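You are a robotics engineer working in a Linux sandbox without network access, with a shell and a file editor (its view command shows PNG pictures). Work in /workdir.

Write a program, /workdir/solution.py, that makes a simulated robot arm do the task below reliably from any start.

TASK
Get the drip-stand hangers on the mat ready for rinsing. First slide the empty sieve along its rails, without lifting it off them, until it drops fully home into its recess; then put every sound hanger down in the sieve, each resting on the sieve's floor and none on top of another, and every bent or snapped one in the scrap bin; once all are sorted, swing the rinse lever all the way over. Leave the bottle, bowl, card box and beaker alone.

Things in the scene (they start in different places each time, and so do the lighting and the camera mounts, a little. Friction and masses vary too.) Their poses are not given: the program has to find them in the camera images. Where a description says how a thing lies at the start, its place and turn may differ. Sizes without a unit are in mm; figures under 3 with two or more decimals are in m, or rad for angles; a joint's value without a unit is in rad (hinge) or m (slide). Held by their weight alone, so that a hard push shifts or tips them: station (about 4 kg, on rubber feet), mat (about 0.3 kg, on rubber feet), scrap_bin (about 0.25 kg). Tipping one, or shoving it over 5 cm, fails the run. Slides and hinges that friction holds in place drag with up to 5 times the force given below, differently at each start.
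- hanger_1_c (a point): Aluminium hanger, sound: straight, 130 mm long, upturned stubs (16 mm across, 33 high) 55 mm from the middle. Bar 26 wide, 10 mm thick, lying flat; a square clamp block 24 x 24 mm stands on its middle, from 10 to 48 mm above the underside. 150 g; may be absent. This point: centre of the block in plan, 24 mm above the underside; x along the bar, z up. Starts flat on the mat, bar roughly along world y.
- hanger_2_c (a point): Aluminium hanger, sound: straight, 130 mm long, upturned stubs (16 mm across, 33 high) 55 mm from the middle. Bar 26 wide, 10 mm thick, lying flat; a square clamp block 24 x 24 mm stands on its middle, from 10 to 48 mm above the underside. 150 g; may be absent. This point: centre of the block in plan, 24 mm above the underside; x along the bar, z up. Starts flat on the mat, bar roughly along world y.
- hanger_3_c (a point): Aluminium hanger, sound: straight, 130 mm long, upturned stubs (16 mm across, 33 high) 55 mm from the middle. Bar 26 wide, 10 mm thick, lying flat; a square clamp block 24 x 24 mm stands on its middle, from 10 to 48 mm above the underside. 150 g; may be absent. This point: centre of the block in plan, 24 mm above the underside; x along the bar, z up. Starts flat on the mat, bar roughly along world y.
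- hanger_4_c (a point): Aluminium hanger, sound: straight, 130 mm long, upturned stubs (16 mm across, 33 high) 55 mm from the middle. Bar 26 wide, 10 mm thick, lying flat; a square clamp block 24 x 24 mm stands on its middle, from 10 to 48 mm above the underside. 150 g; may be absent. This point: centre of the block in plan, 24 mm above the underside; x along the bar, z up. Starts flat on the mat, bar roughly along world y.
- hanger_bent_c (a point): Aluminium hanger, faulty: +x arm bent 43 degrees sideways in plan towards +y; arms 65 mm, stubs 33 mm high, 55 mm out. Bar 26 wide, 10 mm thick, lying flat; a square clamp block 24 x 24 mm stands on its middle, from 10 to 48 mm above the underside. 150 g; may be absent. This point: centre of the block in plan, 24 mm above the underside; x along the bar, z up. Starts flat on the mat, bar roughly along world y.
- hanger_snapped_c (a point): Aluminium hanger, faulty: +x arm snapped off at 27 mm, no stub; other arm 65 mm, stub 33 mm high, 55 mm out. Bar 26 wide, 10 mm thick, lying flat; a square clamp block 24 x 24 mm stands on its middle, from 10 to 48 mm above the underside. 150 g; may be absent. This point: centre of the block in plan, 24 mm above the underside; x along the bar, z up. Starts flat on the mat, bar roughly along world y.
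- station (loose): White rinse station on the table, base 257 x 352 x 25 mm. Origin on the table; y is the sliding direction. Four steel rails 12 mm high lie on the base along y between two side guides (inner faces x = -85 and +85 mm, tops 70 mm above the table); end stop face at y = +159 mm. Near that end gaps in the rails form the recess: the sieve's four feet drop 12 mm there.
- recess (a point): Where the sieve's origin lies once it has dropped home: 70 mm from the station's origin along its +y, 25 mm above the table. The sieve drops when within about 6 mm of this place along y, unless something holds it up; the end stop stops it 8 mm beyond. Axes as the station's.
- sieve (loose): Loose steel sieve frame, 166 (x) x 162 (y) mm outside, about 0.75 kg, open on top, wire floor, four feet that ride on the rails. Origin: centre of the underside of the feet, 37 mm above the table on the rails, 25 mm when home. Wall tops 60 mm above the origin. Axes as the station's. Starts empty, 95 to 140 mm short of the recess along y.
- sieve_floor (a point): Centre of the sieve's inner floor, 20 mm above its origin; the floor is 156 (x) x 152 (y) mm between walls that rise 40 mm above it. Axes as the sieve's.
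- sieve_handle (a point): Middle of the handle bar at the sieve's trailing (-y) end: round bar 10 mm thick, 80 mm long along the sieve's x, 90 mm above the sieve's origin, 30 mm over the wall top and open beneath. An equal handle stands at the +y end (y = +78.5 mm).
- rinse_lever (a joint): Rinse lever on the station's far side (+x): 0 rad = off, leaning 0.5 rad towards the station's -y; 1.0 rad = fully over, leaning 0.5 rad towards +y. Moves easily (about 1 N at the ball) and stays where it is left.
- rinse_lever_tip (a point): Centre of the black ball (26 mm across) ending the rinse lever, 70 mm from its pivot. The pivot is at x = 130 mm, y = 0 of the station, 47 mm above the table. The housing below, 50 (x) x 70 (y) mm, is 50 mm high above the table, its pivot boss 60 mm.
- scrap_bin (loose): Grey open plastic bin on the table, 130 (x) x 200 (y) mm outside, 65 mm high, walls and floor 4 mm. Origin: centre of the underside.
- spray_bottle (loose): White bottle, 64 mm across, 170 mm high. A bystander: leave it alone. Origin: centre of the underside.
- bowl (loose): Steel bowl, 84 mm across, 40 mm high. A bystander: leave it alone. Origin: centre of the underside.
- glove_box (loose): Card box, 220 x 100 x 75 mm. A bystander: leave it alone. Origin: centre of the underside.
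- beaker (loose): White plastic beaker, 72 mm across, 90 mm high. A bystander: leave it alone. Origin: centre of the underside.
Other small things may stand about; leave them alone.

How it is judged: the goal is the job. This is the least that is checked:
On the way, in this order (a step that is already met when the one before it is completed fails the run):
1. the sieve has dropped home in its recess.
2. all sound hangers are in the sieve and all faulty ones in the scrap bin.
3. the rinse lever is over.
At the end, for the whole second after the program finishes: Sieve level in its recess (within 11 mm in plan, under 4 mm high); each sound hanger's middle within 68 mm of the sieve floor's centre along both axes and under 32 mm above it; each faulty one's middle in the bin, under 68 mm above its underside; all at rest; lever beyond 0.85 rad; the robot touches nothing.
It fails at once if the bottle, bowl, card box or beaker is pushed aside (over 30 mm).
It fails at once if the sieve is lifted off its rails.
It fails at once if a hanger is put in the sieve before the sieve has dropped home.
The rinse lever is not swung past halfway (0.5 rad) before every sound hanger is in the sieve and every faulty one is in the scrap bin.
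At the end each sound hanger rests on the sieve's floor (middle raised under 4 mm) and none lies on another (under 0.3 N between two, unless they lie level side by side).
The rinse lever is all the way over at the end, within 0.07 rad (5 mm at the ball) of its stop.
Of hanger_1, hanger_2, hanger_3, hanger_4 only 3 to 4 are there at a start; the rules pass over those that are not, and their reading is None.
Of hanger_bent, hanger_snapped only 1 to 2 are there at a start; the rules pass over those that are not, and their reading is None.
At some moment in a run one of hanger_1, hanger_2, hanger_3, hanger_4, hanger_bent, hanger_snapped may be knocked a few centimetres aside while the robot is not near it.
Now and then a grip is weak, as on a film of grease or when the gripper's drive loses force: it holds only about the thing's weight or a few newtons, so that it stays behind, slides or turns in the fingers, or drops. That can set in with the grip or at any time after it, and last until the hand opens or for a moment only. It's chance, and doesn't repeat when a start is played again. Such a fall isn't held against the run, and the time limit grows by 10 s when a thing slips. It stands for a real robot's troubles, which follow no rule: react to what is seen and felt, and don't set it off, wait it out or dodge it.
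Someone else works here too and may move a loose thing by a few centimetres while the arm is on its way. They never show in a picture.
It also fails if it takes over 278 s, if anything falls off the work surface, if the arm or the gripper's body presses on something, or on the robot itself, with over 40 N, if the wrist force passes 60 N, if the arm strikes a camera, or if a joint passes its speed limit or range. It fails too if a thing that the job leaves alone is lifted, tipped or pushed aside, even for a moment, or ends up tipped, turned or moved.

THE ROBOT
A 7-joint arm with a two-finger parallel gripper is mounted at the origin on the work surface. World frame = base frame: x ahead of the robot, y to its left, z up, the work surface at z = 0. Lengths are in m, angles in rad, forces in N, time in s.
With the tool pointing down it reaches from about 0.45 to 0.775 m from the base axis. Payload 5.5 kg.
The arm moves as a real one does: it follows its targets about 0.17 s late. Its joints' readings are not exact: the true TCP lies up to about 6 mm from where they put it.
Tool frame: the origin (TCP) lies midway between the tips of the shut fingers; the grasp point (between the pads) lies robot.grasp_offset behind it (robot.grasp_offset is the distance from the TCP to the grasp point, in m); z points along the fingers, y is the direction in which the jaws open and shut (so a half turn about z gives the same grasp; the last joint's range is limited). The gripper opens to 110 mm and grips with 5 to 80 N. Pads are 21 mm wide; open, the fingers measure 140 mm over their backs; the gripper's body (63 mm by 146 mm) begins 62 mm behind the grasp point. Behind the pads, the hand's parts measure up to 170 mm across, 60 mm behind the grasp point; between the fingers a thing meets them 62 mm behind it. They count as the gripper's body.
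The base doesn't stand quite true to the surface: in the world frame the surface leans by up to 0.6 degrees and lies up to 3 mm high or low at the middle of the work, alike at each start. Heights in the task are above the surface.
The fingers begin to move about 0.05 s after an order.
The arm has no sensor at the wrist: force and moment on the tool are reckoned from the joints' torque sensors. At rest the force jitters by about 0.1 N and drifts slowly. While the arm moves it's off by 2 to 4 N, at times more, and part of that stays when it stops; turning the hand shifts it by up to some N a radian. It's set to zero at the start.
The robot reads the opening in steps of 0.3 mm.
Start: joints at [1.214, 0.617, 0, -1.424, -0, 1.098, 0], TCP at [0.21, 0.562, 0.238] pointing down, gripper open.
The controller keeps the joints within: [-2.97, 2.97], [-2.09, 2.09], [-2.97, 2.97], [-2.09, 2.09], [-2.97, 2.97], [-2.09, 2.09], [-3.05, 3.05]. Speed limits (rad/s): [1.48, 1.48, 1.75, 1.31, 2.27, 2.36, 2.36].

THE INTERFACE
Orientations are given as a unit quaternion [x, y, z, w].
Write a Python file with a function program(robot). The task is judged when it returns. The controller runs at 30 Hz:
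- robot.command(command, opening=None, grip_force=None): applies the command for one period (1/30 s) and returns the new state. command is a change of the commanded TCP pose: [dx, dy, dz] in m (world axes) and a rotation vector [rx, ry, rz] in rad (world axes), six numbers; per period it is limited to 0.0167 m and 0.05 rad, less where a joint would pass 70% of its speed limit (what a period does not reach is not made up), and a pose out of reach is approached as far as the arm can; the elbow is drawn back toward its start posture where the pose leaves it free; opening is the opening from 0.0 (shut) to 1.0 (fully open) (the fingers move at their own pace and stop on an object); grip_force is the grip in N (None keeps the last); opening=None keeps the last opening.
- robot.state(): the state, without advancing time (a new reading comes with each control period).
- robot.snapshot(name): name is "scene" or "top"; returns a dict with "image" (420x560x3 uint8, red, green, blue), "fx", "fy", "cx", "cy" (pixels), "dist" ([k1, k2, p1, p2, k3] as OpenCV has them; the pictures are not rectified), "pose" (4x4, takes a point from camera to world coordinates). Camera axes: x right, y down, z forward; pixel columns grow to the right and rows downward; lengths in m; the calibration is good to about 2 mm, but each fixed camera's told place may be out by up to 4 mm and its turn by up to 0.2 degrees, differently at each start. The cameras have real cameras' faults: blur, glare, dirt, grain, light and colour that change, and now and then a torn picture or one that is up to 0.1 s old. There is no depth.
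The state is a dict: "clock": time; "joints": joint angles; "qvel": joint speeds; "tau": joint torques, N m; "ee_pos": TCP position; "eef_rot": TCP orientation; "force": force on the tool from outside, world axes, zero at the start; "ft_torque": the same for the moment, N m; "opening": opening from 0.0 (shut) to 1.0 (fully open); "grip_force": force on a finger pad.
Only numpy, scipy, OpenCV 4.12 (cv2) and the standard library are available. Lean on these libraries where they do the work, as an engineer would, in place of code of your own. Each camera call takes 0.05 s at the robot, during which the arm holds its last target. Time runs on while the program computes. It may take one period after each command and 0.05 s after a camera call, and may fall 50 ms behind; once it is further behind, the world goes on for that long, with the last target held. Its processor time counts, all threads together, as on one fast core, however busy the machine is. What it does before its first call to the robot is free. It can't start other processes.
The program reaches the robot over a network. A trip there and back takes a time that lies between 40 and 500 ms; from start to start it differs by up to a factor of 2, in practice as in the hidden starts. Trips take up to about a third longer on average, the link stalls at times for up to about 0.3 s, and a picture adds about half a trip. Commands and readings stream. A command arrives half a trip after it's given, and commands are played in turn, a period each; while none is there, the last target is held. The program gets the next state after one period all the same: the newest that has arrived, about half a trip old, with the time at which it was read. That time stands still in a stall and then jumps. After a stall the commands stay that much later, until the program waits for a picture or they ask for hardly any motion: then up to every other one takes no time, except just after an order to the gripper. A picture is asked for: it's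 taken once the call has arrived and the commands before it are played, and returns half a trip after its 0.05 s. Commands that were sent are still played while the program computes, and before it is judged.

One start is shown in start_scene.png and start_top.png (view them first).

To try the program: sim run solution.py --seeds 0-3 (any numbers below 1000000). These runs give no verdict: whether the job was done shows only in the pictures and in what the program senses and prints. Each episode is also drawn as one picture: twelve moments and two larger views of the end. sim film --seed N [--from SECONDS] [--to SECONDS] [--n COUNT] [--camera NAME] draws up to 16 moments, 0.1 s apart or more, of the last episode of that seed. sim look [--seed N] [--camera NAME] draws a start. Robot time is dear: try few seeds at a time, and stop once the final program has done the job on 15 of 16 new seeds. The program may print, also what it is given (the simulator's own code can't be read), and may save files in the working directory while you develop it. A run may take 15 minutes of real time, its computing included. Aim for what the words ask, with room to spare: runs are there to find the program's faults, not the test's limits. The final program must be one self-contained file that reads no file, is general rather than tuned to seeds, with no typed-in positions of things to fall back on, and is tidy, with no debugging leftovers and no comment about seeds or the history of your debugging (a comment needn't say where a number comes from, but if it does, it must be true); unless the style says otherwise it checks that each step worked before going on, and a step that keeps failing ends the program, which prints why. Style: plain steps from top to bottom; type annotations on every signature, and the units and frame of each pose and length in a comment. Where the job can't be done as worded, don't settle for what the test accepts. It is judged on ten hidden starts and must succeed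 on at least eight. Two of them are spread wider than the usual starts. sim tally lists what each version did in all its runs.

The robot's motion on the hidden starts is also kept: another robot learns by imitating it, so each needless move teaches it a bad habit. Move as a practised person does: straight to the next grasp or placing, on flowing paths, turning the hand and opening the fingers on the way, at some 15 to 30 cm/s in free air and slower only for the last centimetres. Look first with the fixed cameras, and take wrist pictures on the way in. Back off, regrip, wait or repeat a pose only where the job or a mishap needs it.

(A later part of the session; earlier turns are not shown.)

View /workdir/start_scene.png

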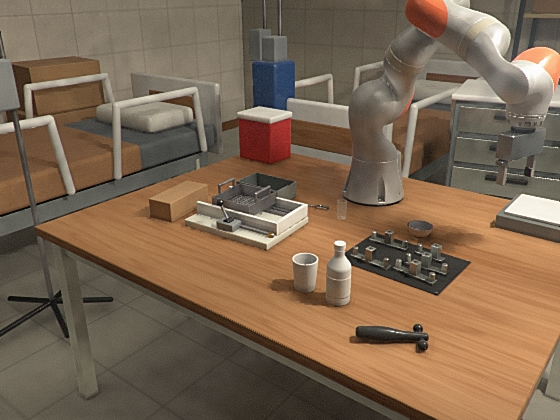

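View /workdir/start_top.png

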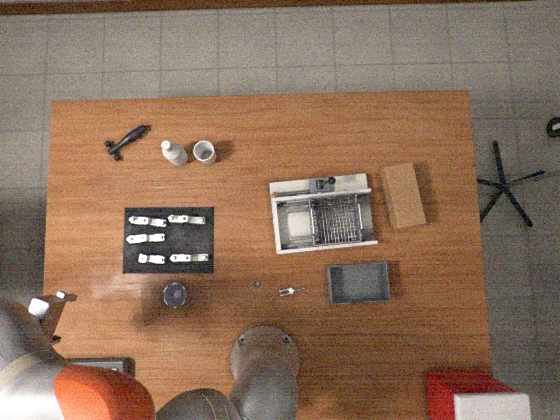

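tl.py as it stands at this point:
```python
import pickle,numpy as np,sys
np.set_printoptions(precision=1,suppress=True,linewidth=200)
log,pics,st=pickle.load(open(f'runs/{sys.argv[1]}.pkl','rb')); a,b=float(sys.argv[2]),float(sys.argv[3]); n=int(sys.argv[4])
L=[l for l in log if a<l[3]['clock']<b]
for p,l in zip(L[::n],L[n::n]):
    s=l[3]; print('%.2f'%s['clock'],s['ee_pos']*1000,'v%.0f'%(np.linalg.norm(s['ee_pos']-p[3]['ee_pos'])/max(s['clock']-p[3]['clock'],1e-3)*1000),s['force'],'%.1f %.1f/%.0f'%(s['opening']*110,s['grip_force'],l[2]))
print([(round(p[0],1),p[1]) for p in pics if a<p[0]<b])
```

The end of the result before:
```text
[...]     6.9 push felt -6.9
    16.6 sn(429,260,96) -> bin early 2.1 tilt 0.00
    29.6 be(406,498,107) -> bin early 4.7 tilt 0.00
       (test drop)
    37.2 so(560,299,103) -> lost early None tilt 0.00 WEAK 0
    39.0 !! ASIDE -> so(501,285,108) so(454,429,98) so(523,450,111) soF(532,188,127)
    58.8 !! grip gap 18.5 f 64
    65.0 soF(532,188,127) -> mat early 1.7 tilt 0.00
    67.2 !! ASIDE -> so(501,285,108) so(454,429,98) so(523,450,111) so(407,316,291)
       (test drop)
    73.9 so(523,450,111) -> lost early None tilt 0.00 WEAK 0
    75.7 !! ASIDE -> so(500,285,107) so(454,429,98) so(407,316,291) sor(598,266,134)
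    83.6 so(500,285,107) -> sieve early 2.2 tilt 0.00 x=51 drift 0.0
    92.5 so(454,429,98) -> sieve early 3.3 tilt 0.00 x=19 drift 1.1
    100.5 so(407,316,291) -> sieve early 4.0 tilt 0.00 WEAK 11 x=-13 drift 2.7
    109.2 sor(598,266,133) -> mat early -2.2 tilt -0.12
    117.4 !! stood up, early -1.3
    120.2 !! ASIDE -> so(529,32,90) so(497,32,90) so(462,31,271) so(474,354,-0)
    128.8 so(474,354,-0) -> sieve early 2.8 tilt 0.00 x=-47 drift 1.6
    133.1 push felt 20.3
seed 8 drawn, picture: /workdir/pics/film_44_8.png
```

```bash
cd /workdir; python3 - <<'E'
import pickle,numpy as np
np.set_printoptions(precision=1,suppress=True,linewidth=200)
log,pics,st=pickle.load(open('runs/20.pkl','rb'))
for l in log:
    s=l[3]
    if 33.3<s['clock']<34.6 or 37.2<s['clock']<38.5: print('%.2f'%s['clock'],s['ee_pos']*1000,s['force'],'%.1f %.1f/%.0f'%(s['opening']*110,s['grip_force'],l[2]))
print([round(l[3]['grip_force']) for l in log if 34.6<l[3]['clock']<37.2])
E
python3 tl.py 8 58 60 2
```

View /workdir/pics/film_44_8.png

```text
33.33 [551.3 439.4  43.4] [ 5.5 -1.8  1.5] 44.1 0.0/6
33.36 [551.3 439.3  40.8] [ 5.3 -1.6  1.7] 44.1 0.0/6
33.39 [551.3 439.4  38.2] [ 5.3 -2.6  1.9] 44.1 0.0/6
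33.42 [551.2 439.4  36.3] [ 5.2 -2.2  1.4] 44.1 0.0/6
33.46 [551.2 439.4  33.5] [ 4.8 -2.4  1.4] 44.1 0.0/6
33.48 [551.2 439.3  32. ] [ 4.8 -2.4  2.2] 44.1 0.0/6
33.52 [551.2 439.3  30. ] [ 5.4 -2.6  1.2] 44.1 0.0/6
33.56 [551.1 439.3  28.8] [ 5.6 -2.5  1.1] 44.1 0.0/6
33.59 [551.1 439.3  27.9] [ 6.  -2.7  0.9] 44.1 0.0/6
33.62 [551.2 439.3  27.3] [ 6.  -2.5  1.3] 44.1 0.0/6
33.66 [551.2 439.3  26.9] [ 5.7 -3.1  1.8] 44.1 0.0/40
33.69 [551.2 439.3  26.6] [ 5.8 -3.1  1.8] 44.1 0.0/40
33.73 [551.2 439.4  26.4] [ 5.8 -3.4  1.8] 44.1 0.0/40
33.94 [551.2 439.3  26.1] [ 5.  -4.6  5.2] 23.7 40.0/40
33.98 [551.3 439.3  26.1] [ 4.9 -4.6  5.2] 23.7 40.0/40
34.01 [551.3 439.3  26.1] [ 5.  -4.6  5.4] 23.7 40.0/40
34.04 [551.2 439.3  26.1] [ 5.  -4.6  5.3] 23.7 40.0/40
34.08 [551.2 439.3  26.1] [ 5.  -4.7  5.4] 23.7 40.0/40
34.11 [551.3 439.3  26.1] [ 5.  -4.7  5.4] 23.7 40.0/40
34.11 [551.3 439.3  26.1] [ 5.  -4.7  5.4] 23.7 40.0/40
34.11 [551.3 439.3  26.1] [ 5.  -4.7  5.4] 23.7 40.0/40
34.11 [551.3 439.3  26.1] [ 5.  -4.7  5.4] 23.7 40.0/40
34.11 [551.3 439.3  26.1] [ 5.  -4.7  5.4] 23.7 40.0/40
34.11 [551.3 439.3  26.1] [ 5.  -4.7  5.4] 23.7 40.0/40
34.11 [551.3 439.3  26.1] [ 5.  -4.7  5.4] 23.7 40.0/40
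34.34 [551.2 439.3  26.2] [ 4.9 -4.8  3.6] 23.7 40.0/40
34.38 [551.2 439.2  26.2] [ 4.9 -4.8  3.4] 23.7 40.0/40
34.41 [551.2 439.2  26.2] [ 5.  -4.8  3.3] 23.7 40.0/40
34.44 [551.2 439.3  26.2] [ 5.1 -4.8  3.1] 23.7 40.0/40
34.48 [551.2 439.2  26.2] [ 5.2 -4.9  2.1] 23.7 39.9/40
34.52 [551.2 439.2  26.4] [ 5.9 -3.3 -0.5] 23.7 39.9/40
34.54 [551.2 439.3  26.8] [ 5.9 -3.5 -1.2] 23.7 39.9/40
34.57 [551.1 439.3  27.3] [ 5.8 -3.1 -1.6] 23.7 39.9/40
37.22 [511.2 -44.8 164.9] [ 4.2 -1.3  0. ] 23.7 39.9/6
37.25 [511.  -46.2 161.4] [ 4.8 -1.8 -0.8] 23.7 39.9/6
37.27 [510.9 -47.  158.6] [ 5.4 -0.9  0.8] 23.7 39.9/6
37.30 [510.9 -47.6 155.6] [ 4.8 -0.9  0.6] 23.7 39.9/6
37.34 [510.8 -48.4 150.3] [ 4.8 -1.5  0.7] 23.7 39.9/6
37.38 [510.7 -48.8 146. ] [ 5.5 -1.2  0.1] 24.0 6.0/6
37.41 [510.7 -49.1 141.6] [ 4.7 -2.2  1.2] 24.0 6.0/6
37.43 [510.7 -49.2 138.5] [ 4.8 -1.9  1.1] 24.0 6.0/6
37.48 [510.6 -49.4 133.3] [ 4.5 -1.3 -0.3] 24.0 6.0/6
37.51 [510.6 -49.5 129.5] [ 4.4 -0.8 -1. ] 24.0 6.0/6
37.54 [510.6 -49.5 125.9] [ 5.3 -0.7 -0.9] 24.0 6.0/6
37.58 [510.5 -49.5 122.6] [ 4.7 -0.4 -1.2] 24.0 6.0/6
37.62 [510.5 -49.6 118.7] [ 5.  -1.4  0.1] 24.0 6.0/6
37.64 [510.5 -49.5 116.7] [ 3.7 -1.8  0.7] 24.0 6.0/6
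37.67 [510.5 -49.6 113.9] [ 4.9 -2.3  0.3] 24.0 6.0/6
37.71 [510.5 -49.6 111.2] [ 4.6 -0.9  0.3] 24.0 6.0/6
37.74 [510.5 -49.6 108.7] [ 4.1 -0.1  0.7] 24.0 6.0/6
37.77 [510.5 -49.7 106.3] [4.3 0.3 0.4] 24.0 6.0/6
37.81 [510.5 -49.6 103.8] [ 4.2 -0.5  0.9] 24.0 6.0/6
37.84 [510.5 -49.6 101.4] [ 4.3 -0.9  1. ] 24.0 6.0/6
37.88 [510.5 -49.6  99.1] [ 4.7 -1.5  0.4] 23.7 6.0/6
37.91 [510.5 -49.6  96.7] [ 4.6 -1.  -0.8] 23.7 6.0/6
37.94 [510.5 -49.6  94.4] [ 4.5 -1.3 -0.8] 23.7 6.0/6
37.98 [510.5 -49.7  92.2] [ 4.7 -1.3  0.4] 23.7 6.0/6
38.01 [510.5 -49.6  90. ] [ 5.5 -1.7  0.4] 23.7 6.0/6
38.04 [510.5 -49.6  87.9] [ 5.7 -0.9 -0.1] 23.7 6.0/6
38.08 [510.5 -49.6  85.9] [ 5.4 -0.6  0.1] 23.7 6.0/6
38.11 [510.5 -49.6  84.1] [ 5.5 -0.4 -0.3] 23.7 6.0/6
38.14 [510.5 -49.6  82.3] [ 4.9  0.5 -0.8] 23.7 6.0/6
38.17 [510.5 -49.6  80.6] [3.8 0.8 6.7] 24.0 6.0/6
38.21 [510.5 -49.6  79.1] [ 2.9  0.8 15.5] 24.0 6.0/6
38.24 [510.7 -49.7  77.7] [ 4.   0.7 14.6] 24.0 6.0/6
38.27 [510.8 -49.6  76.7] [ 3.9  0.5 15. ] 24.0 6.0/6
[40, 40, 40, 40, 40, 40, 40, 40, 40, 40, 40, 40, 40, 40, 40, 40, 40, 40, 40, 40, 40, 40, 40, 40, 40, 40, 40, 40, 40, 40, 40, 40, 40, 40, 40, 40, 40, 40, 40, 40, 40, 40, 40, 40, 40, 40, 40, 40, 40, 40, 40, 40, 40, 40, 40, 40, 40, 40, 40, 40, 40, 40, 40, 40, 40, 40, 40, 40, 40, 40, 40, 40, 40, 40, 40, 40, 40]
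58.08 [532.2 186.8  27.5] v5 [1.2 8.  0.5] 70.0 0.0/6
58.17 [532.2 186.8  27.1] v4 [1.5 7.9 0.8] 70.0 0.0/6
58.23 [532.2 186.8  26.8] v5 [1.5 8.4 0.5] 70.0 0.0/6
58.29 [532.2 186.9  26.6] v4 [1.3 8.4 0.3] 70.0 0.0/6
58.37 [532.2 186.8  26.3] v5 [1.2 8.2 0.2] 70.0 0.0/40
58.43 [532.1 186.8  26.1] v2 [1.  8.3 0.6] 70.0 0.0/40
58.71 [532.2 186.8  26.1] v0 [2.  6.  1.3] 18.5 62.9/40
58.77 [532.3 186.8  26.1] v1 [2.4 7.  0.9] 18.5 63.7/40
58.84 [532.3 186.8  26. ] v1 [2.4 7.  0.8] 18.5 63.6/40
58.92 [532.3 186.8  26. ] v1 [2.4 7.  0.8] 18.5 63.6/40
58.98 [532.3 186.8  26.1] v1 [2.6 7.1 0.4] 18.5 63.6/40
59.05 [532.2 186.8  26.4] v5 [ 1.6  8.1 -1.9] 18.5 63.9/40
59.11 [532.1 186.8  27.5] v19 [ 1.4  8.4 -3.8] 18.5 64.1/40
59.17 [532.  186.8  30.4] v44 [ 1.8  9.2 -4.1] 18.5 64.1/40
59.25 [532.  186.8  36.6] v83 [ 0.6  9.  -4.9] 18.5 64.1/40
59.32 [532.  186.8  44.7] v121 [ 1.9  9.1 -3.8] 18.5 64.1/40
59.38 [532.1 186.8  53.2] v146 [ 2.3  8.7 -3.7] 18.5 64.1/40
59.45 [532.2 186.8  65.6] v165 [ 1.7  8.1 -3.7] 18.5 64.1/40
59.51 [532.3 186.9  75.7] v174 [-0.2  9.5 -3.3] 18.5 64.1/40
59.58 [532.3 186.9  87.9] v182 [ 2.2  8.  -3.3] 18.5 64.1/40
59.65 [532.4 187.  102.6] v196 [ 2.2  8.8 -3.5] 18.5 64.1/40
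59.72 [532.4 186.9 116.8] v213 [ 1.7  9.  -3.6] 18.5 64.1/40
59.78 [532.4 187.  132.3] v233 [ 0.7  9.  -3. ] 18.5 64.1/40
59.85 [532.5 187.  148.8] v248 [ 0.7  8.9 -2.5] 18.5 64.1/40
59.92 [532.6 187.1 165.6] v252 [ 1.1  8.5 -2.4] 18.5 64.1/40
59.98 [532.4 187.2 179.3] v236 [ 1.8  9.  -1.5] 18.5 64.1/40
[(58.4, 'top')]
```

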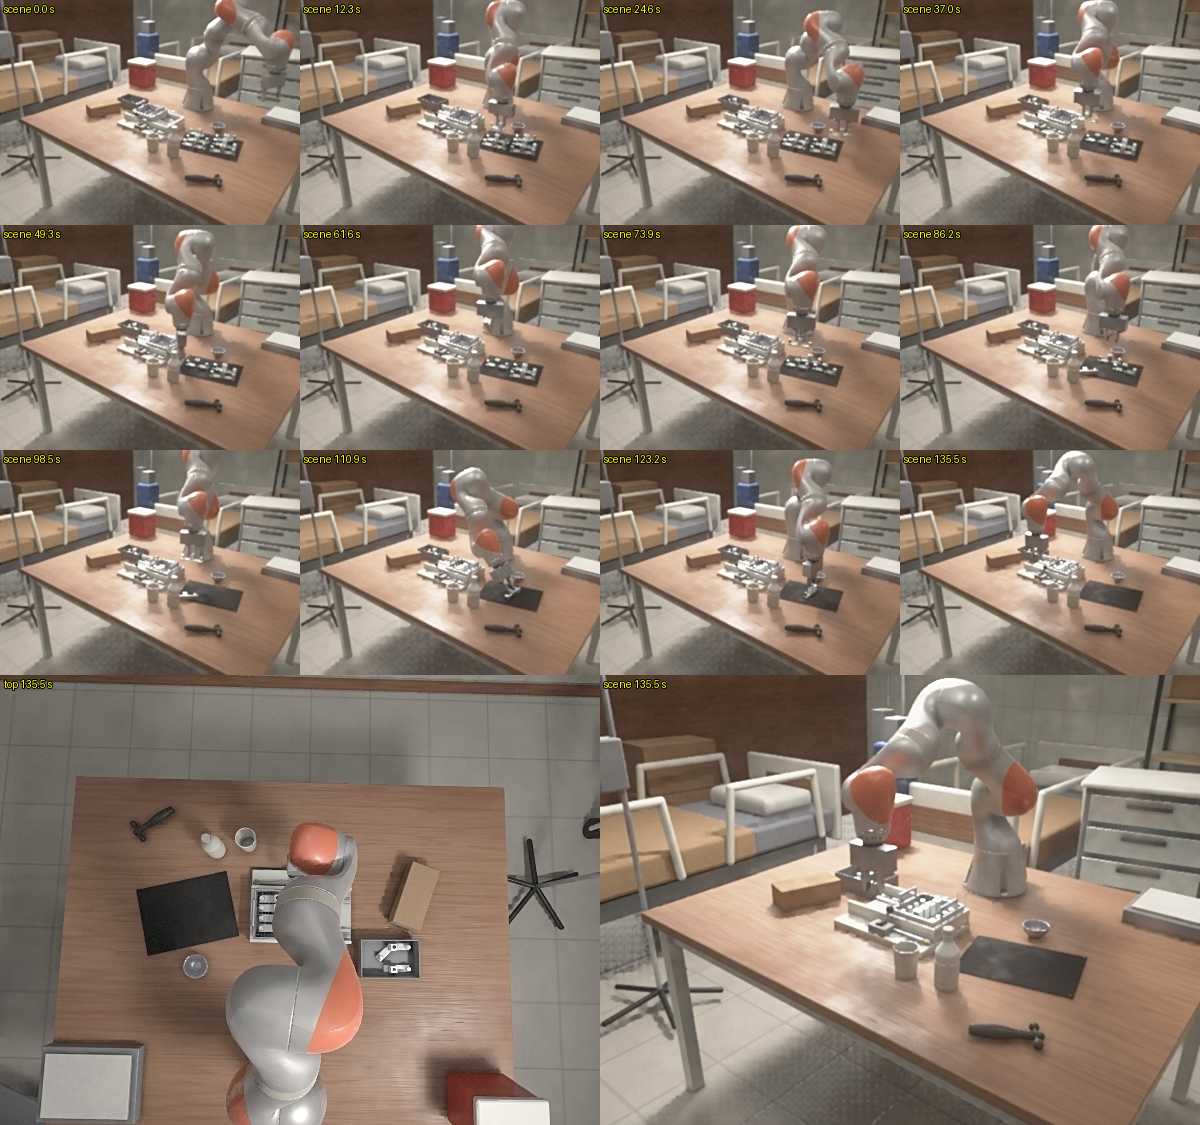

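```bash
cd /workdir; python3 - <<'E'
import pickle,numpy as np
np.set_printoptions(precision=1,suppress=True,linewidth=200)
log,pics,st=pickle.load(open('runs/8.pkl','rb'))
for l in log:
    s=l[3]
    if np.linalg.norm(s['force'])>24: print('%.2f'%s['clock'],s['ee_pos']*1000,s['force'],'%.1f %.1f/%.0f'%(s['opening']*110,s['grip_force'],l[2]))
E
python3 tl.py 8 108.6 118.5 5; sed -n '/^STRADDLE/,$p' solution.py
```

```text
64.98 [427.6 260.   26.9] [-2.   2.3 29.9] 19.6 15.3/6
64.98 [427.6 260.   26.9] [-2.   2.3 29.9] 19.6 15.3/6
64.98 [427.6 260.   26.9] [-2.   2.3 29.9] 19.6 15.3/6
64.98 [427.6 260.   26.9] [-2.   2.3 29.9] 19.6 15.3/6
65.12 [427.7 260.7  24.9] [-7.1  7.2 50.5] 19.6 24.0/6
65.15 [427.8 260.8  24.7] [-8.   8.  52.5] 19.6 24.2/6
65.18 [427.8 260.9  24.5] [-8.6  8.4 53.6] 19.6 24.2/6
65.22 [427.8 261.   24.4] [-2.7  9.1 48.7] 20.1 22.5/6
65.24 [428.2 261.1  24.3] [10.5  4.2 33.3] 24.0 19.4/6
108.78 [476.3 354.   18. ] v47 [ 2.9 -0.9 -0.9] 24.0 6.0/6
108.93 [476.3 354.1  12.1] v37 [ 2.  -0.4 -0.7] 24.0 6.0/6
109.01 [476.4 354.   10.3] v25 [ 2.8 -1.1  0.8] 24.0 6.0/6
109.27 [476.4 354.3   8.4] v7 [-0.6 -1.8 12.5] 24.0 6.0/6
109.43 [476.4 354.2   8.2] v1 [ 1.6 -0.8  1.2] 26.7 0.0/6
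109.59 [476.4 354.    8.1] v1 [ 2.2 -0.2  1. ] 39.4 0.0/6
109.78 [476.3 354.1  13.7] v30 [ 2.1 -0.6 -2.4] 40.0 0.0/6
109.94 [476.2 354.5  20.6] v42 [ 1.7  1.  -1.4] 40.0 0.0/6
110.10 [476.  354.3  21.6] v6 [ 2.1  0.5 -1.9] 40.0 0.0/6
110.28 [475.8 354.   21. ] v4 [ 1.9 -0.3 -2.1] 40.0 0.0/6
110.44 [475.6 354.   20.3] v4 [ 1.6  0.9 -3.5] 40.0 0.0/6
110.61 [475.4 353.8  19.7] v4 [ 1.6  1.1 -3.3] 40.0 0.0/6
110.78 [476.  353.6  20.2] v5 [ 1.3  0.2 -4.1] 40.0 0.0/6
110.94 [476.3 354.   20.6] v4 [ 1.4 -0.5 -2.9] 40.0 0.0/6
111.10 [476.4 354.   20.3] v2 [ 1.1 -0.7 -2.8] 40.0 0.0/6
111.28 [476.4 354.   19.6] v4 [ 1.6 -1.1 -2.6] 40.0 0.0/6
111.44 [476.4 354.   18.8] v5 [ 1.7 -1.2 -2.6] 40.0 0.0/6
111.61 [476.4 354.1  18. ] v5 [ 1.9 -1.3 -2.6] 40.0 0.0/6
111.78 [476.4 354.1  17.3] v4 [ 2.  -0.6 -2.6] 40.0 0.0/6
111.94 [476.4 354.1  16.6] v5 [ 2.1 -0.5 -2.1] 40.0 0.0/6
112.11 [476.4 354.1  15.8] v5 [ 2.  -0.8 -1.5] 40.0 0.0/6
112.27 [476.4 354.1  15.2] v4 [ 1.9 -0.6 -1.4] 40.0 0.0/40
112.44 [476.4 354.1  15. ] v1 [ 2.  -0.7 -1.6] 40.0 0.0/40
112.60 [476.3 354.1  15. ] v0 [ 1.8 -0.4 -1.3] 23.4 39.9/40
112.77 [476.3 354.1  15. ] v0 [ 1.7 -0.4 -1.1] 23.4 39.9/40
112.94 [476.4 354.   15. ] v1 [ 1.8 -0.5 -1.1] 23.4 39.9/40
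113.11 [476.3 354.   16.3] v8 [ 2.  -0.6 -5.5] 23.4 39.9/40
113.28 [476.4 354.   25. ] v52 [ 1.5  0.3 -6.2] 23.4 39.9/40
113.44 [476.4 354.   37.7] v76 [ 2.1 -0.2 -5.9] 23.4 39.9/40
113.61 [476.4 353.8  49.3] v70 [ 0.9 -1.4 -5.2] 23.4 39.9/40
113.77 [476.  353.7  53.2] v25 [ 1.5 -0.3 -6.7] 23.4 39.9/40
113.93 [475.6 353.8  54. ] v5 [ 2.6  0.3 -4.8] 23.4 39.9/40
114.10 [475.7 353.9  54.7] v5 [ 2.6 -0.9 -5.3] 23.4 39.9/40
114.27 [475.8 354.   55.5] v5 [ 1.3 -1.3 -3.8] 23.4 39.9/40
114.44 [475.9 354.1  56.2] v4 [ 1.9 -0.7 -2.6] 23.4 39.9/40
114.61 [476.  354.   56.8] v4 [ 1.5 -2.  -2.9] 23.4 39.9/40
114.77 [476.1 354.   57.4] v4 [ 0.9 -1.1 -2.4] 23.4 39.9/40
114.94 [476.2 354.   57.9] v3 [ 1.7 -0.1 -2.4] 23.4 39.9/40
115.11 [476.2 354.   58.5] v4 [ 1.7 -1.4 -1.4] 23.4 39.9/40
115.28 [476.4 354.   59.1] v3 [ 1.6 -0.3  0. ] 23.4 39.9/40
115.43 [476.4 353.9  59.5] v3 [2.5 0.  1.1] 23.4 39.9/40
115.49 [476.5 354.   59.8] v4 [2.7 0.3 0.7] 23.4 39.9/40
115.78 [476.6 353.9  60.6] v3 [2.2 0.9 0.5] 23.4 39.9/40
115.94 [476.7 353.9  61.2] v4 [2.6 0.6 0.6] 23.4 39.9/6
116.10 [476.6 354.   61.4] v2 [2.2 2.9 1.7] 23.4 39.9/6
116.27 [476.4 354.1  61. ] v3 [2.1 2.4 3.1] 24.0 6.0/6
116.44 [476.4 354.1  54.1] v40 [2.6 2.7 3. ] 24.0 6.0/6
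116.60 [476.4 354.1  45.5] v54 [1.1 2.8 3. ] 24.0 6.0/6
116.65 [476.4 354.1  43.2] v46 [1.5 2.6 2. ] 24.0 6.0/6
116.94 [476.3 354.1  31.8] v39 [1.6 3.4 1.9] 24.0 6.0/6
117.11 [476.2 354.3  30. ] v11 [-2.3  8.3 14.3] 23.7 6.0/6
117.28 [476.3 354.1  29.1] v6 [1.5 3.8 4.1] 36.1 0.0/6
117.43 [476.4 354.1  29. ] v1 [1.4 3.9 4.4] 40.0 0.0/6
117.61 [476.4 354.   29. ] v0 [1.4 3.8 4.4] 40.0 0.0/6
117.77 [476.3 354.   29.4] v2 [1.3 3.9 3.1] 40.0 0.0/6
117.93 [476.3 354.1  34.6] v32 [1.7 3.5 0.2] 40.0 0.0/6
118.11 [476.7 354.1  49.9] v87 [1.6 2.  0.6] 40.0 0.0/6
118.28 [476.8 354.2  68.8] v113 [1.1 2.6 1.2] 40.0 0.0/6
118.44 [476.3 354.3  89.4] v124 [2.2 0.9 0.4] 40.0 0.0/6
118.46 [476.1 354.3  91.7] v138 [3.3 0.9 0.6] 40.0 0.0/6
[]
STRADDLE = 0.044  # gap that puts each finger midway between a hanger's block and its stubs
EMPTY = 0.014  # below this gap the fingers hold no block or bar


class Job:
    """The steps of the work."""

    def __init__(self, robot: Any) -> None:
        self.arm = Arm(robot)
        for tries_left in (2, 1, 0):
            try:
                self.table = Table(robot)
                break
            except Failure:
                if not tries_left:
                    raise
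        self.bias = np.zeros(2)  # world [x, y]: where the arm feels a thing, less where the camera sees it
        self.drift = 0.0  # sieve x: where hangers from outside land, less where the tool was aimed
        self.last_aim: Optional[tuple[Hanger, float]] = None  # the last of those hangers, and the sieve x aimed at

    def tool(self, frame: Array, x: float, y: float, z: float, turn: float = 0.0) -> Array:
        """Tool pose at [x, y] and `turn` in a flat pose's frame, at world height z."""
        return np.r_[to_world(frame, [x, y]) + self.bias, z, frame[2] + turn, 0.0]

    def arch(self, goal: Array, top: float = CRUISE) -> list[Leg]:
        """Legs up, across at world height `top` and down to a tool pose; away from the station corners are cut."""
        start = self.arm.way_out[-1][0] if self.arm.way_out else self.arm.pose
        length = np.linalg.norm(goal[:2] - start[:2]) + 1e-9
        heading = np.r_[goal[:2] - start[:2], 0, 0, 0] / length
        first, last = (np.clip(self.table.off_station(end) - 0.1, 0, min(0.1, length / 3)) for end in (start, goal))
        top = max(top, goal[2])
        legs = [(at_height(start, max(start[2], 0.115)), BRISK),
                (at_height(start + first * heading, max(top, start[2])), FAST)]
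        if last > 0:
            return legs + [(at_height(goal - last * heading, top), FAST),
                           (at_height(goal, max(goal[2], 0.115)), FAST), (goal, BRISK)]
        # By the station, brake before turning down, so that the lagging arm comes straight in past the handles.
        return legs + [(at_height(goal - min(0.022, length) * heading, top), FAST),
                       (at_height(goal, top), 0.12), (goal, 0.15)]

    def step_aside(self, spot: Array, span: float, held: Optional[Hanger] = None) -> None:
        """Swing the arm as little as it takes to bare the table within `span` of a world point, and look."""
        plan, pose = self.table.plan, self.arm.pose
        area = plan.mask([box((-1000, 1000), (-1000, 1000), (0, 0)) * span], np.r_[spot[:2], 0], 0.04)
        bearings = sorted(np.arange(-0.9, 1.35, 0.1), key=lambda a: abs(a - np.arctan2(pose[1], pose[0])))
        posts = [np.array([0.5 * np.cos(a), 0.5 * np.sin(a), 0.2, np.clip(pose[3], a - 1.5, a + 1.5),
                           pose[4] if held else 0.0]) for a in bearings]
        post = min(posts, key=lambda each: (plan.hidden_by(each) & area).sum())
        self.arm.move(self.arch(post), settle=0.15)
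        self.table.look(post, held)

    def push(self, path: list[Leg], gap: float, force: float) -> Optional[float]:
        """Push along the station's +y with the back of an open finger, until a stop presses the finger in.

        Gives the station y of the finger's back at the stop, or None if none was felt.
        """
        arm = self.arm
        arm.set_jaws(gap, force)
        arm.move(path, settle=0.3)
        back = to_local(self.table.station, arm.state["ee_pos"][:2] - self.bias)[1] + arm.gap / 2 + FINGER
        pressed = gap - arm.gap
        away = np.r_[turned(self.table.station[2]) @ [0, -pressed / 2 - 0.014], 0, 0, 0]
        arm.way_out = [(arm.pose + away, 0.12)]
        return back if pressed > 0.003 else None

    def slide_sieve_home(self) -> None:
        """Push the trailing handle until the sieve has dropped into the recess and meets the end stop."""
        table, gap = self.table, 0.05
        lead, stop = gap / 2 + FINGER, SIEVE_HOME - HANDLE_BACK
        for force in (5.0, 8.0, 10.0):
            start, near, end = tilted_to_reach(*(self.tool(table.station, 0, y - lead, 0.103) for y in
                                                 (table.sieve_start - HANDLE_BACK - 0.028, stop - 0.02, stop + 0.009)))
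            felt = self.push(self.arch(start) + [(near, 0.11), (end, 0.06)], gap, force)
            if felt is not None and abs(felt - stop) < 0.012:
                self.bias = turned(table.station[2]) @ [0, felt - stop]
                return
            self.step_aside(table.station, 0.2)
        raise Failure("the sieve does not reach the end stop")

    def grasp_pose(self, hanger: Hanger, across: bool) -> Array:
        """Tool pose that grips a hanger's block, with the jaws along its bar or across it."""
        table, pose = self.table, hanger.pose
        # Beside a wall, grip a little off centre; beyond the mat's far row, lean away from what may stand there.
        side = max((0, 0.003, -0.003, 0.006, -0.006, 0.009, -0.009),
                   key=lambda y: min(table.wall_distance(to_world(pose, [0, y])), 0.024))
        height = table.floor(pose) + (0.008 if hanger.roll else UPRIGHT_GRIP)
        grasp = self.tool(pose, 0, side, height, 0.0 if across else -np.pi / 2)
        bearing = np.arctan2(grasp[1], grasp[0])
        if hanger.roll and hanger.kind == "sound" and not across:  # the block must point to the tool's turned -x
            grasp[3] = np.clip(nearest_angle(grasp[3], bearing, 2 * np.pi), bearing - 2.9, bearing + 2.9)
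        else:
            grasp[3] = nearest_angle(grasp[3], bearing / 2, np.pi)
        if table.off_station(pose) > 0.05 and to_local(table.mat, pose)[0] > 0.09:
            grasp[4] = -0.16 * np.cos(grasp[3])
        return grasp

    def destination(self, hanger: Hanger, grasp: Array, square_grip: bool) -> tuple[str, Array]:
        """Where a hanger held at this grasp goes next, and the tool pose there."""
        table, height = self.table, grasp[2] - self.table.floor(hanger.pose)
        yaw = hanger.pose[2] - grasp[3]  # of the bar, from the tool's turn
        if hanger.kind != "sound":
            turn = nearest_angle(np.pi / 2 - yaw, 0, np.pi)
            bend = np.sin(turn + yaw) if hanger.kind == "bent" else 0.0  # 1 when the bent arm points to the bin's -x
            x = 0.025 * bend + 0.008 if hanger.kind == "bent" else -0.03
            return "bin", tilted_to_reach(self.tool(table.bin, x, -0.015 * bend, BIN_FLOOR + height + 0.003, turn))[0]
        if square_grip and hanger.roll == 0 and table.slot(hanger) is not None:
            off_centre = to_local(np.r_[grasp[:2] - self.bias, grasp[3]], hanger.pose)[0]
            x = table.slot(hanger) - off_centre - (0.0 if table.in_sieve(hanger.pose) else self.drift)
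            name, pose = "sieve", self.tool(table.sieve, x, 0, SIEVE_FLOOR + height)
        else:
            turn = np.pi / 2 if square_grip and hanger.roll else nearest_angle(np.pi / 2 - yaw, 0.3, np.pi)
            name, pose = "mat", self.tool(np.r_[table.clear_spot(hanger), 0], 0, 0, MAT_TOP + height, turn)
        return name, np.r_[pose[:4], grasp[4]]

    def reach_for(self, hanger: Hanger, grasp: Array, gap: float) -> bool:
        """Bring the open fingers round a hanger's block; False if it has moved or something is in the way."""
        arm, table = self.arm, self.table
        wary = hanger.fallen or table.in_sieve(hanger.pose)
        hover = at_height(grasp, table.floor(hanger.pose) + (0.095 if hanger.fallen else 0.058 if wary else 0.073))
        if np.linalg.norm(arm.pose[:2] - grasp[:2]) < 0.01 and abs(arm.pose[3] - grasp[3]) < 0.1:
            arm.set_jaws(gap, LIGHT)
            arm.move([(hover, SLOW)], settle=0.2)
        else:
            for _ in arm.follow(self.arch(hover)):
                if arm.pose[2] > 0.15:
                    arm.set_jaws(gap, LIGHT)
        if not wary and not table.unmoved(hanger):
            return False
        # The arm is stiff and its readings are late: where the fingers may meet something, they must creep.
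        for _ in arm.follow([(grasp, CREEP if wary else SLOW)], settle=0.22):
            if arm.bumped or arm.state["grip_force"] > 1.0:
                short = arm.state["ee_pos"][2] - grasp[2]
                arm.recoil()
                return short < 0.012
        return True

    def grip(self, hanger: Hanger) -> bool:
        """Close on a hanger, looking meanwhile at where it will go; a grip that feels weak is taken again."""
        arm = self.arm
        arm.set_jaws(0, FIRM)
        arm.wait(0.1)
        self.table.look(arm.pose, hanger)
        if self.last_aim:
            miss = to_local(self.table.sieve, self.last_aim[0].pose)[0] - self.last_aim[1]
            self.drift = miss if abs(miss) < 0.007 else self.drift
        arm.wait(0.1)
        if arm.gap > EMPTY and arm.state["grip_force"] < 0.7 * FIRM:
            arm.wait(0.2)
        if arm.gap > EMPTY and arm.state["grip_force"] < 0.7 * FIRM:
            arm.set_jaws(arm.gap + 0.015, LIGHT)
            arm.wait(0.3)
            arm.set_jaws(0, FIRM)
            arm.wait(0.5)
        return arm.gap > EMPTY

    def let_go(self) -> None:
        """Open the fingers just clear of what they hold."""
        self.arm.set_jaws(max(self.arm.gap + 0.016, 0.04), LIGHT)
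        self.arm.wait(0.1)

    def set_down(self, way: list[Leg], place: Array, feel_from: float) -> Optional[float]:
        """Carry the held hanger along a way and lower it to a tool pose, lightly over the last `feel_from`.

        Gives how much too early it touched down, or None if it was lost.
        """
        arm = self.arm
        legs = way + [(raised(place, 0.014), 0.07), (raised(place, -0.003), 0.04)]
        lowering, width = False, arm.gap
        for _ in arm.follow(legs, settle=0.3):
            if arm.state["grip_force"] < 0.1 or arm.gap < EMPTY:
                arm.set_jaws(max(STRADDLE, width + 0.02), LIGHT)
                if lowering:
                    arm.recoil()
                return None
            if not lowering and np.linalg.norm(arm.pose[:2] - place[:2]) < 0.003 and arm.pose[2] < place[2] + feel_from:
                lowering = True
                if arm.state["grip_force"] > 0.9 * FIRM:  # a weak grip gives way as it is
                    arm.set_jaws(0, LIGHT)
            if lowering and arm.bumped:
                break
        return arm.state["ee_pos"][2] - place[2]

    def carry(self, hanger: Hanger, grasp: Array, square_grip: bool) -> str:
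        """Take the held hanger to its destination and let go; gives where it lies, or "lost"."""
        arm, table = self.arm, self.table
        if table.in_sieve(hanger.pose):  # come up midway between the handles, which overhang the floor
            middle = self.tool(table.sieve, to_local(table.sieve, grasp[:2] - self.bias)[0], 0, grasp[2] + 0.025)
            arm.way_out = [(raised(grasp, 0.008), 0.05), (np.r_[middle[:3], grasp[3:]], 0.05)]
        for _ in range(3):
            name, place = self.destination(hanger, grasp, square_grip)
            feel_from = 0.055 if name == "sieve" else 0.075 + 0.03 * hanger.fallen
            way = self.arch(raised(place, feel_from), CRUISE + 0.04 * hanger.fallen)
            early = self.set_down(way, place, feel_from + 0.005)
            if early is None:
                return "lost"
            if early < (0.022 if name == "sieve" else 0.036) or name == "mat":
                self.let_go()
                spot = place[:2] - self.bias
                self.last_aim = None
                if name == "sieve":
                    x = to_local(table.sieve, spot)[0]
                    self.last_aim = None if table.in_sieve(hanger.pose) or hanger.fallen else (hanger, x)
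                    spot = to_world(table.sieve, [table.slot(hanger), 0])
                hanger.pose = np.r_[spot, hanger.pose[2] + place[3] - grasp[3]]
                hanger.binned, hanger.fallen = name == "bin", hanger.fallen and name == "mat"
                hanger.doubtful = name == "sieve" and early > 0.007
                return name
            arm.recoil()
            arm.set_jaws(0, FIRM)
            self.step_aside(place, 0.12, hanger)
        raise Failure(f"something is in the way of the {hanger.kind} hanger in the {name}")

    def stand_up(self) -> None:
        """Right the hanger between the open fingers, which lies on its side with its block towards turned -x."""
        arm = self.arm
        start = np.r_[arm.pose[:2], MAT_TOP + 0.012, arm.pose[3], -0.62]
        end = np.r_[start[:2], MAT_TOP + SIDE_GRIP, start[3], 0.86]
        arm.move([(raised(arm.pose, 0.015), SLOW), (raised(start, 0.006), SLOW)])
        for _ in arm.follow([(start, CREEP)], settle=0.15):
            if arm.bumped:
                arm.recoil()
                break
        arm.set_jaws(0, FIRM)
        arm.wait(0.5)
        arm.move([(raised(start, 0.04), SLOW), (raised(end, 0.03), SLOW)])
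        self.set_down([], end, 0.03)
        self.let_go()
        arm.wait(0.3)
        arm.way_out = [(np.r_[end[:2], 0.1, end[3], 0.5], BRISK)]

    def tip_over(self) -> None:
        """Topple the upside-down hanger between the open fingers on to its side, by a push at its bar."""
        arm = self.arm
        start, across = at_height(arm.pose, MAT_TOP + 0.036), turned(arm.pose[3]) @ [0, 0.055]
        arm.set_jaws(0.07, FIRM)
        arm.move([(start, SLOW), (start + np.r_[across * np.sign(-across[0]), 0, 0, 0], SLOW)])

    def next_hanger(self) -> Optional[Hanger]:
        """The hanger to move next, or None when all are sorted."""
        table = self.table
        waiting = [hanger for hanger in table.hangers if not table.is_sorted(hanger)]
        # Strays in the sieve first, then the faulty, then the sound from far to near; tumbled ones need an empty mat.
        hanger = min(waiting, default=None, key=lambda each: (
            not table.in_sieve(each.pose), each.kind == "sound", each.roll != 0, -each.pose[0]))
        if hanger is None or hanger.kind != "sound" or table.in_sieve(hanger.pose) or table.slot(hanger) is not None:
            return hanger
        # No gap in the sieve is wide enough: close up the hangers in it.
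        inside = [(to_local(table.sieve, each.pose)[0], each) for each in table.hangers if table.in_sieve(each.pose)]
        for x, each in sorted(inside, key=lambda item: -item[0]):
            slot, low = table.slot(each), each.corners(table.sieve)[:, 0].min()
            if slot is not None and slot - HALF_BAR > low + 0.003:
                return each
        raise Failure("no room can be made in the sieve")

    def move_hanger(self, hanger: Hanger) -> None:
        """Try once to take a hanger to where it belongs; a mishap leaves it marked as lost."""
        arm, table = self.arm, self.table
        hanger.tries += 1
        hanger.misses += 1
        if hanger.tries > 9 or hanger.misses > 5:
            raise Failure(f"a {hanger.kind} hanger cannot be moved to its place")
        # The jaws go along the bar, which leaves room beside it; a fallen one is tried both ways in turn.
        along = tilted_to_reach(self.grasp_pose(hanger, False))[0]
        across = overreach(along) > 0.005 or (hanger.fallen and hanger.misses % 2 != table.in_sieve(hanger.pose))
        grasp = self.grasp_pose(hanger, across)
        name, place = self.destination(hanger, grasp, not across)
        grasp = (tilted_to_reach(grasp) if name == "bin" else tilted_to_reach(grasp, place))[0]  # keeps it level
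        if not self.reach_for(hanger, grasp, 0.07 if across else STRADDLE):
            hanger.lost = True
            return
        gripped = self.grip(hanger)
        square_grip = not across and abs(arm.gap - 0.024) < 0.002
        if not gripped or not (square_grip or across or hanger.fallen):
            self.let_go()
            hanger.lost = True
            return
        hanger.misses = 0
        name, place = self.destination(hanger, arm.pose, square_grip)
        crowded = name == "mat" and square_grip and hanger.roll == 0 and not table.in_sieve(hanger.pose)
        if crowded or overreach(place) > 0.005 or any(each.lost for each in table.hangers):
            self.let_go()  # the look has shown a change that must be dealt with first
            return
        table.hangers.sort(key=lambda each: each is hanger)
        grasp, width = arm.pose, arm.gap
        name = self.carry(hanger, grasp, square_grip)
        if name == "lost":
            spot = arm.state["ee_pos"]
            if spot[2] > grasp[2] + 0.04 or np.linalg.norm(spot[:2] - grasp[:2]) > 0.005:  # else it stayed behind
                hanger.pose[:2], hanger.lost, hanger.fallen = spot[:2], True, True
        elif name == "mat":
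            near = [each for each in table.hangers if np.linalg.norm(each.pose[:2] - hanger.pose[:2]) < 0.17]
            if square_grip and hanger.roll and len(near) == 1:
                self.stand_up()
            elif across and abs(width - 2 * HALF_BAR) < 0.001:  # the bar is on top
                self.tip_over()
                hanger.fallen = True
            elif across and abs(width - 0.024) < 0.001:  # the block is on top
                hanger.fallen = False
            hanger.lost = True
        elif self.next_hanger() is not None:
            table.look(arm.pose)

    def sort_hangers(self) -> None:
        """Move hangers until every one is known to be in its place."""
        table = self.table
        while True:
            for widen in (0.0, 0.04, 0.08, 0.12):
                missing = next((hanger for hanger in table.hangers if hanger.lost), None)
                if missing is None:
                    break
                self.step_aside(missing.pose, widen + (0.19 if missing.fallen else 0.11))
            else:
                raise Failure("a hanger is nowhere to be seen")
            hanger, doubtful = self.next_hanger(), [each for each in table.hangers if each.doubtful]
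            if hanger is not None:
                self.move_hanger(hanger)
            elif doubtful:
                doubtful[0].lost = True
            else:
                return

    def swing_lever(self) -> None:
        """Push the lever's ball along its arc until the stop is felt."""
        table, gap = self.table, 0.04
        lead, stop = gap / 2 + FINGER + 0.013, 0.07 * np.sin(0.5)  # TCP behind the ball's centre; the ball's last y
        for force in (8.0, 10.0, 12.0):
            # [y, z] of the TCP in the station's frame; the fingertip rises with the ball and its roll.
            arc = [(0.07 * np.sin(a) - lead, 0.034 + 0.07 * np.cos(a) + 0.008 * a) for a in np.linspace(-0.5, 0.5, 5)]
            points = [(arc[0][0] - 0.018, arc[0][1]), *arc, (arc[-1][0] + 0.009, arc[-1][1])]
            start, *swing = tilted_to_reach(*(self.tool(table.station, 0.13, y, z) for y, z in points))
            felt = self.push(self.arch(start) + [(pose, 0.07) for pose in swing], gap, force)
            if felt is not None and felt + 0.013 > stop - 0.005:
                self.arm.move([(raised(self.arm.way_out[-1][0], 0.05), BRISK)], settle=0.2)
                return
            self.step_aside(table.station, 0.2)
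        raise Failure("the rinse lever does not reach its stop")


def program(robot: Any) -> None:
    """Do the whole job, or print why it had to be given up."""
    try:
        job = Job(robot)
        job.slide_sieve_home()
        job.sort_hangers()
        job.swing_lever()
    except Failure as failure:
        print(f"Stopped: {failure}.")
```

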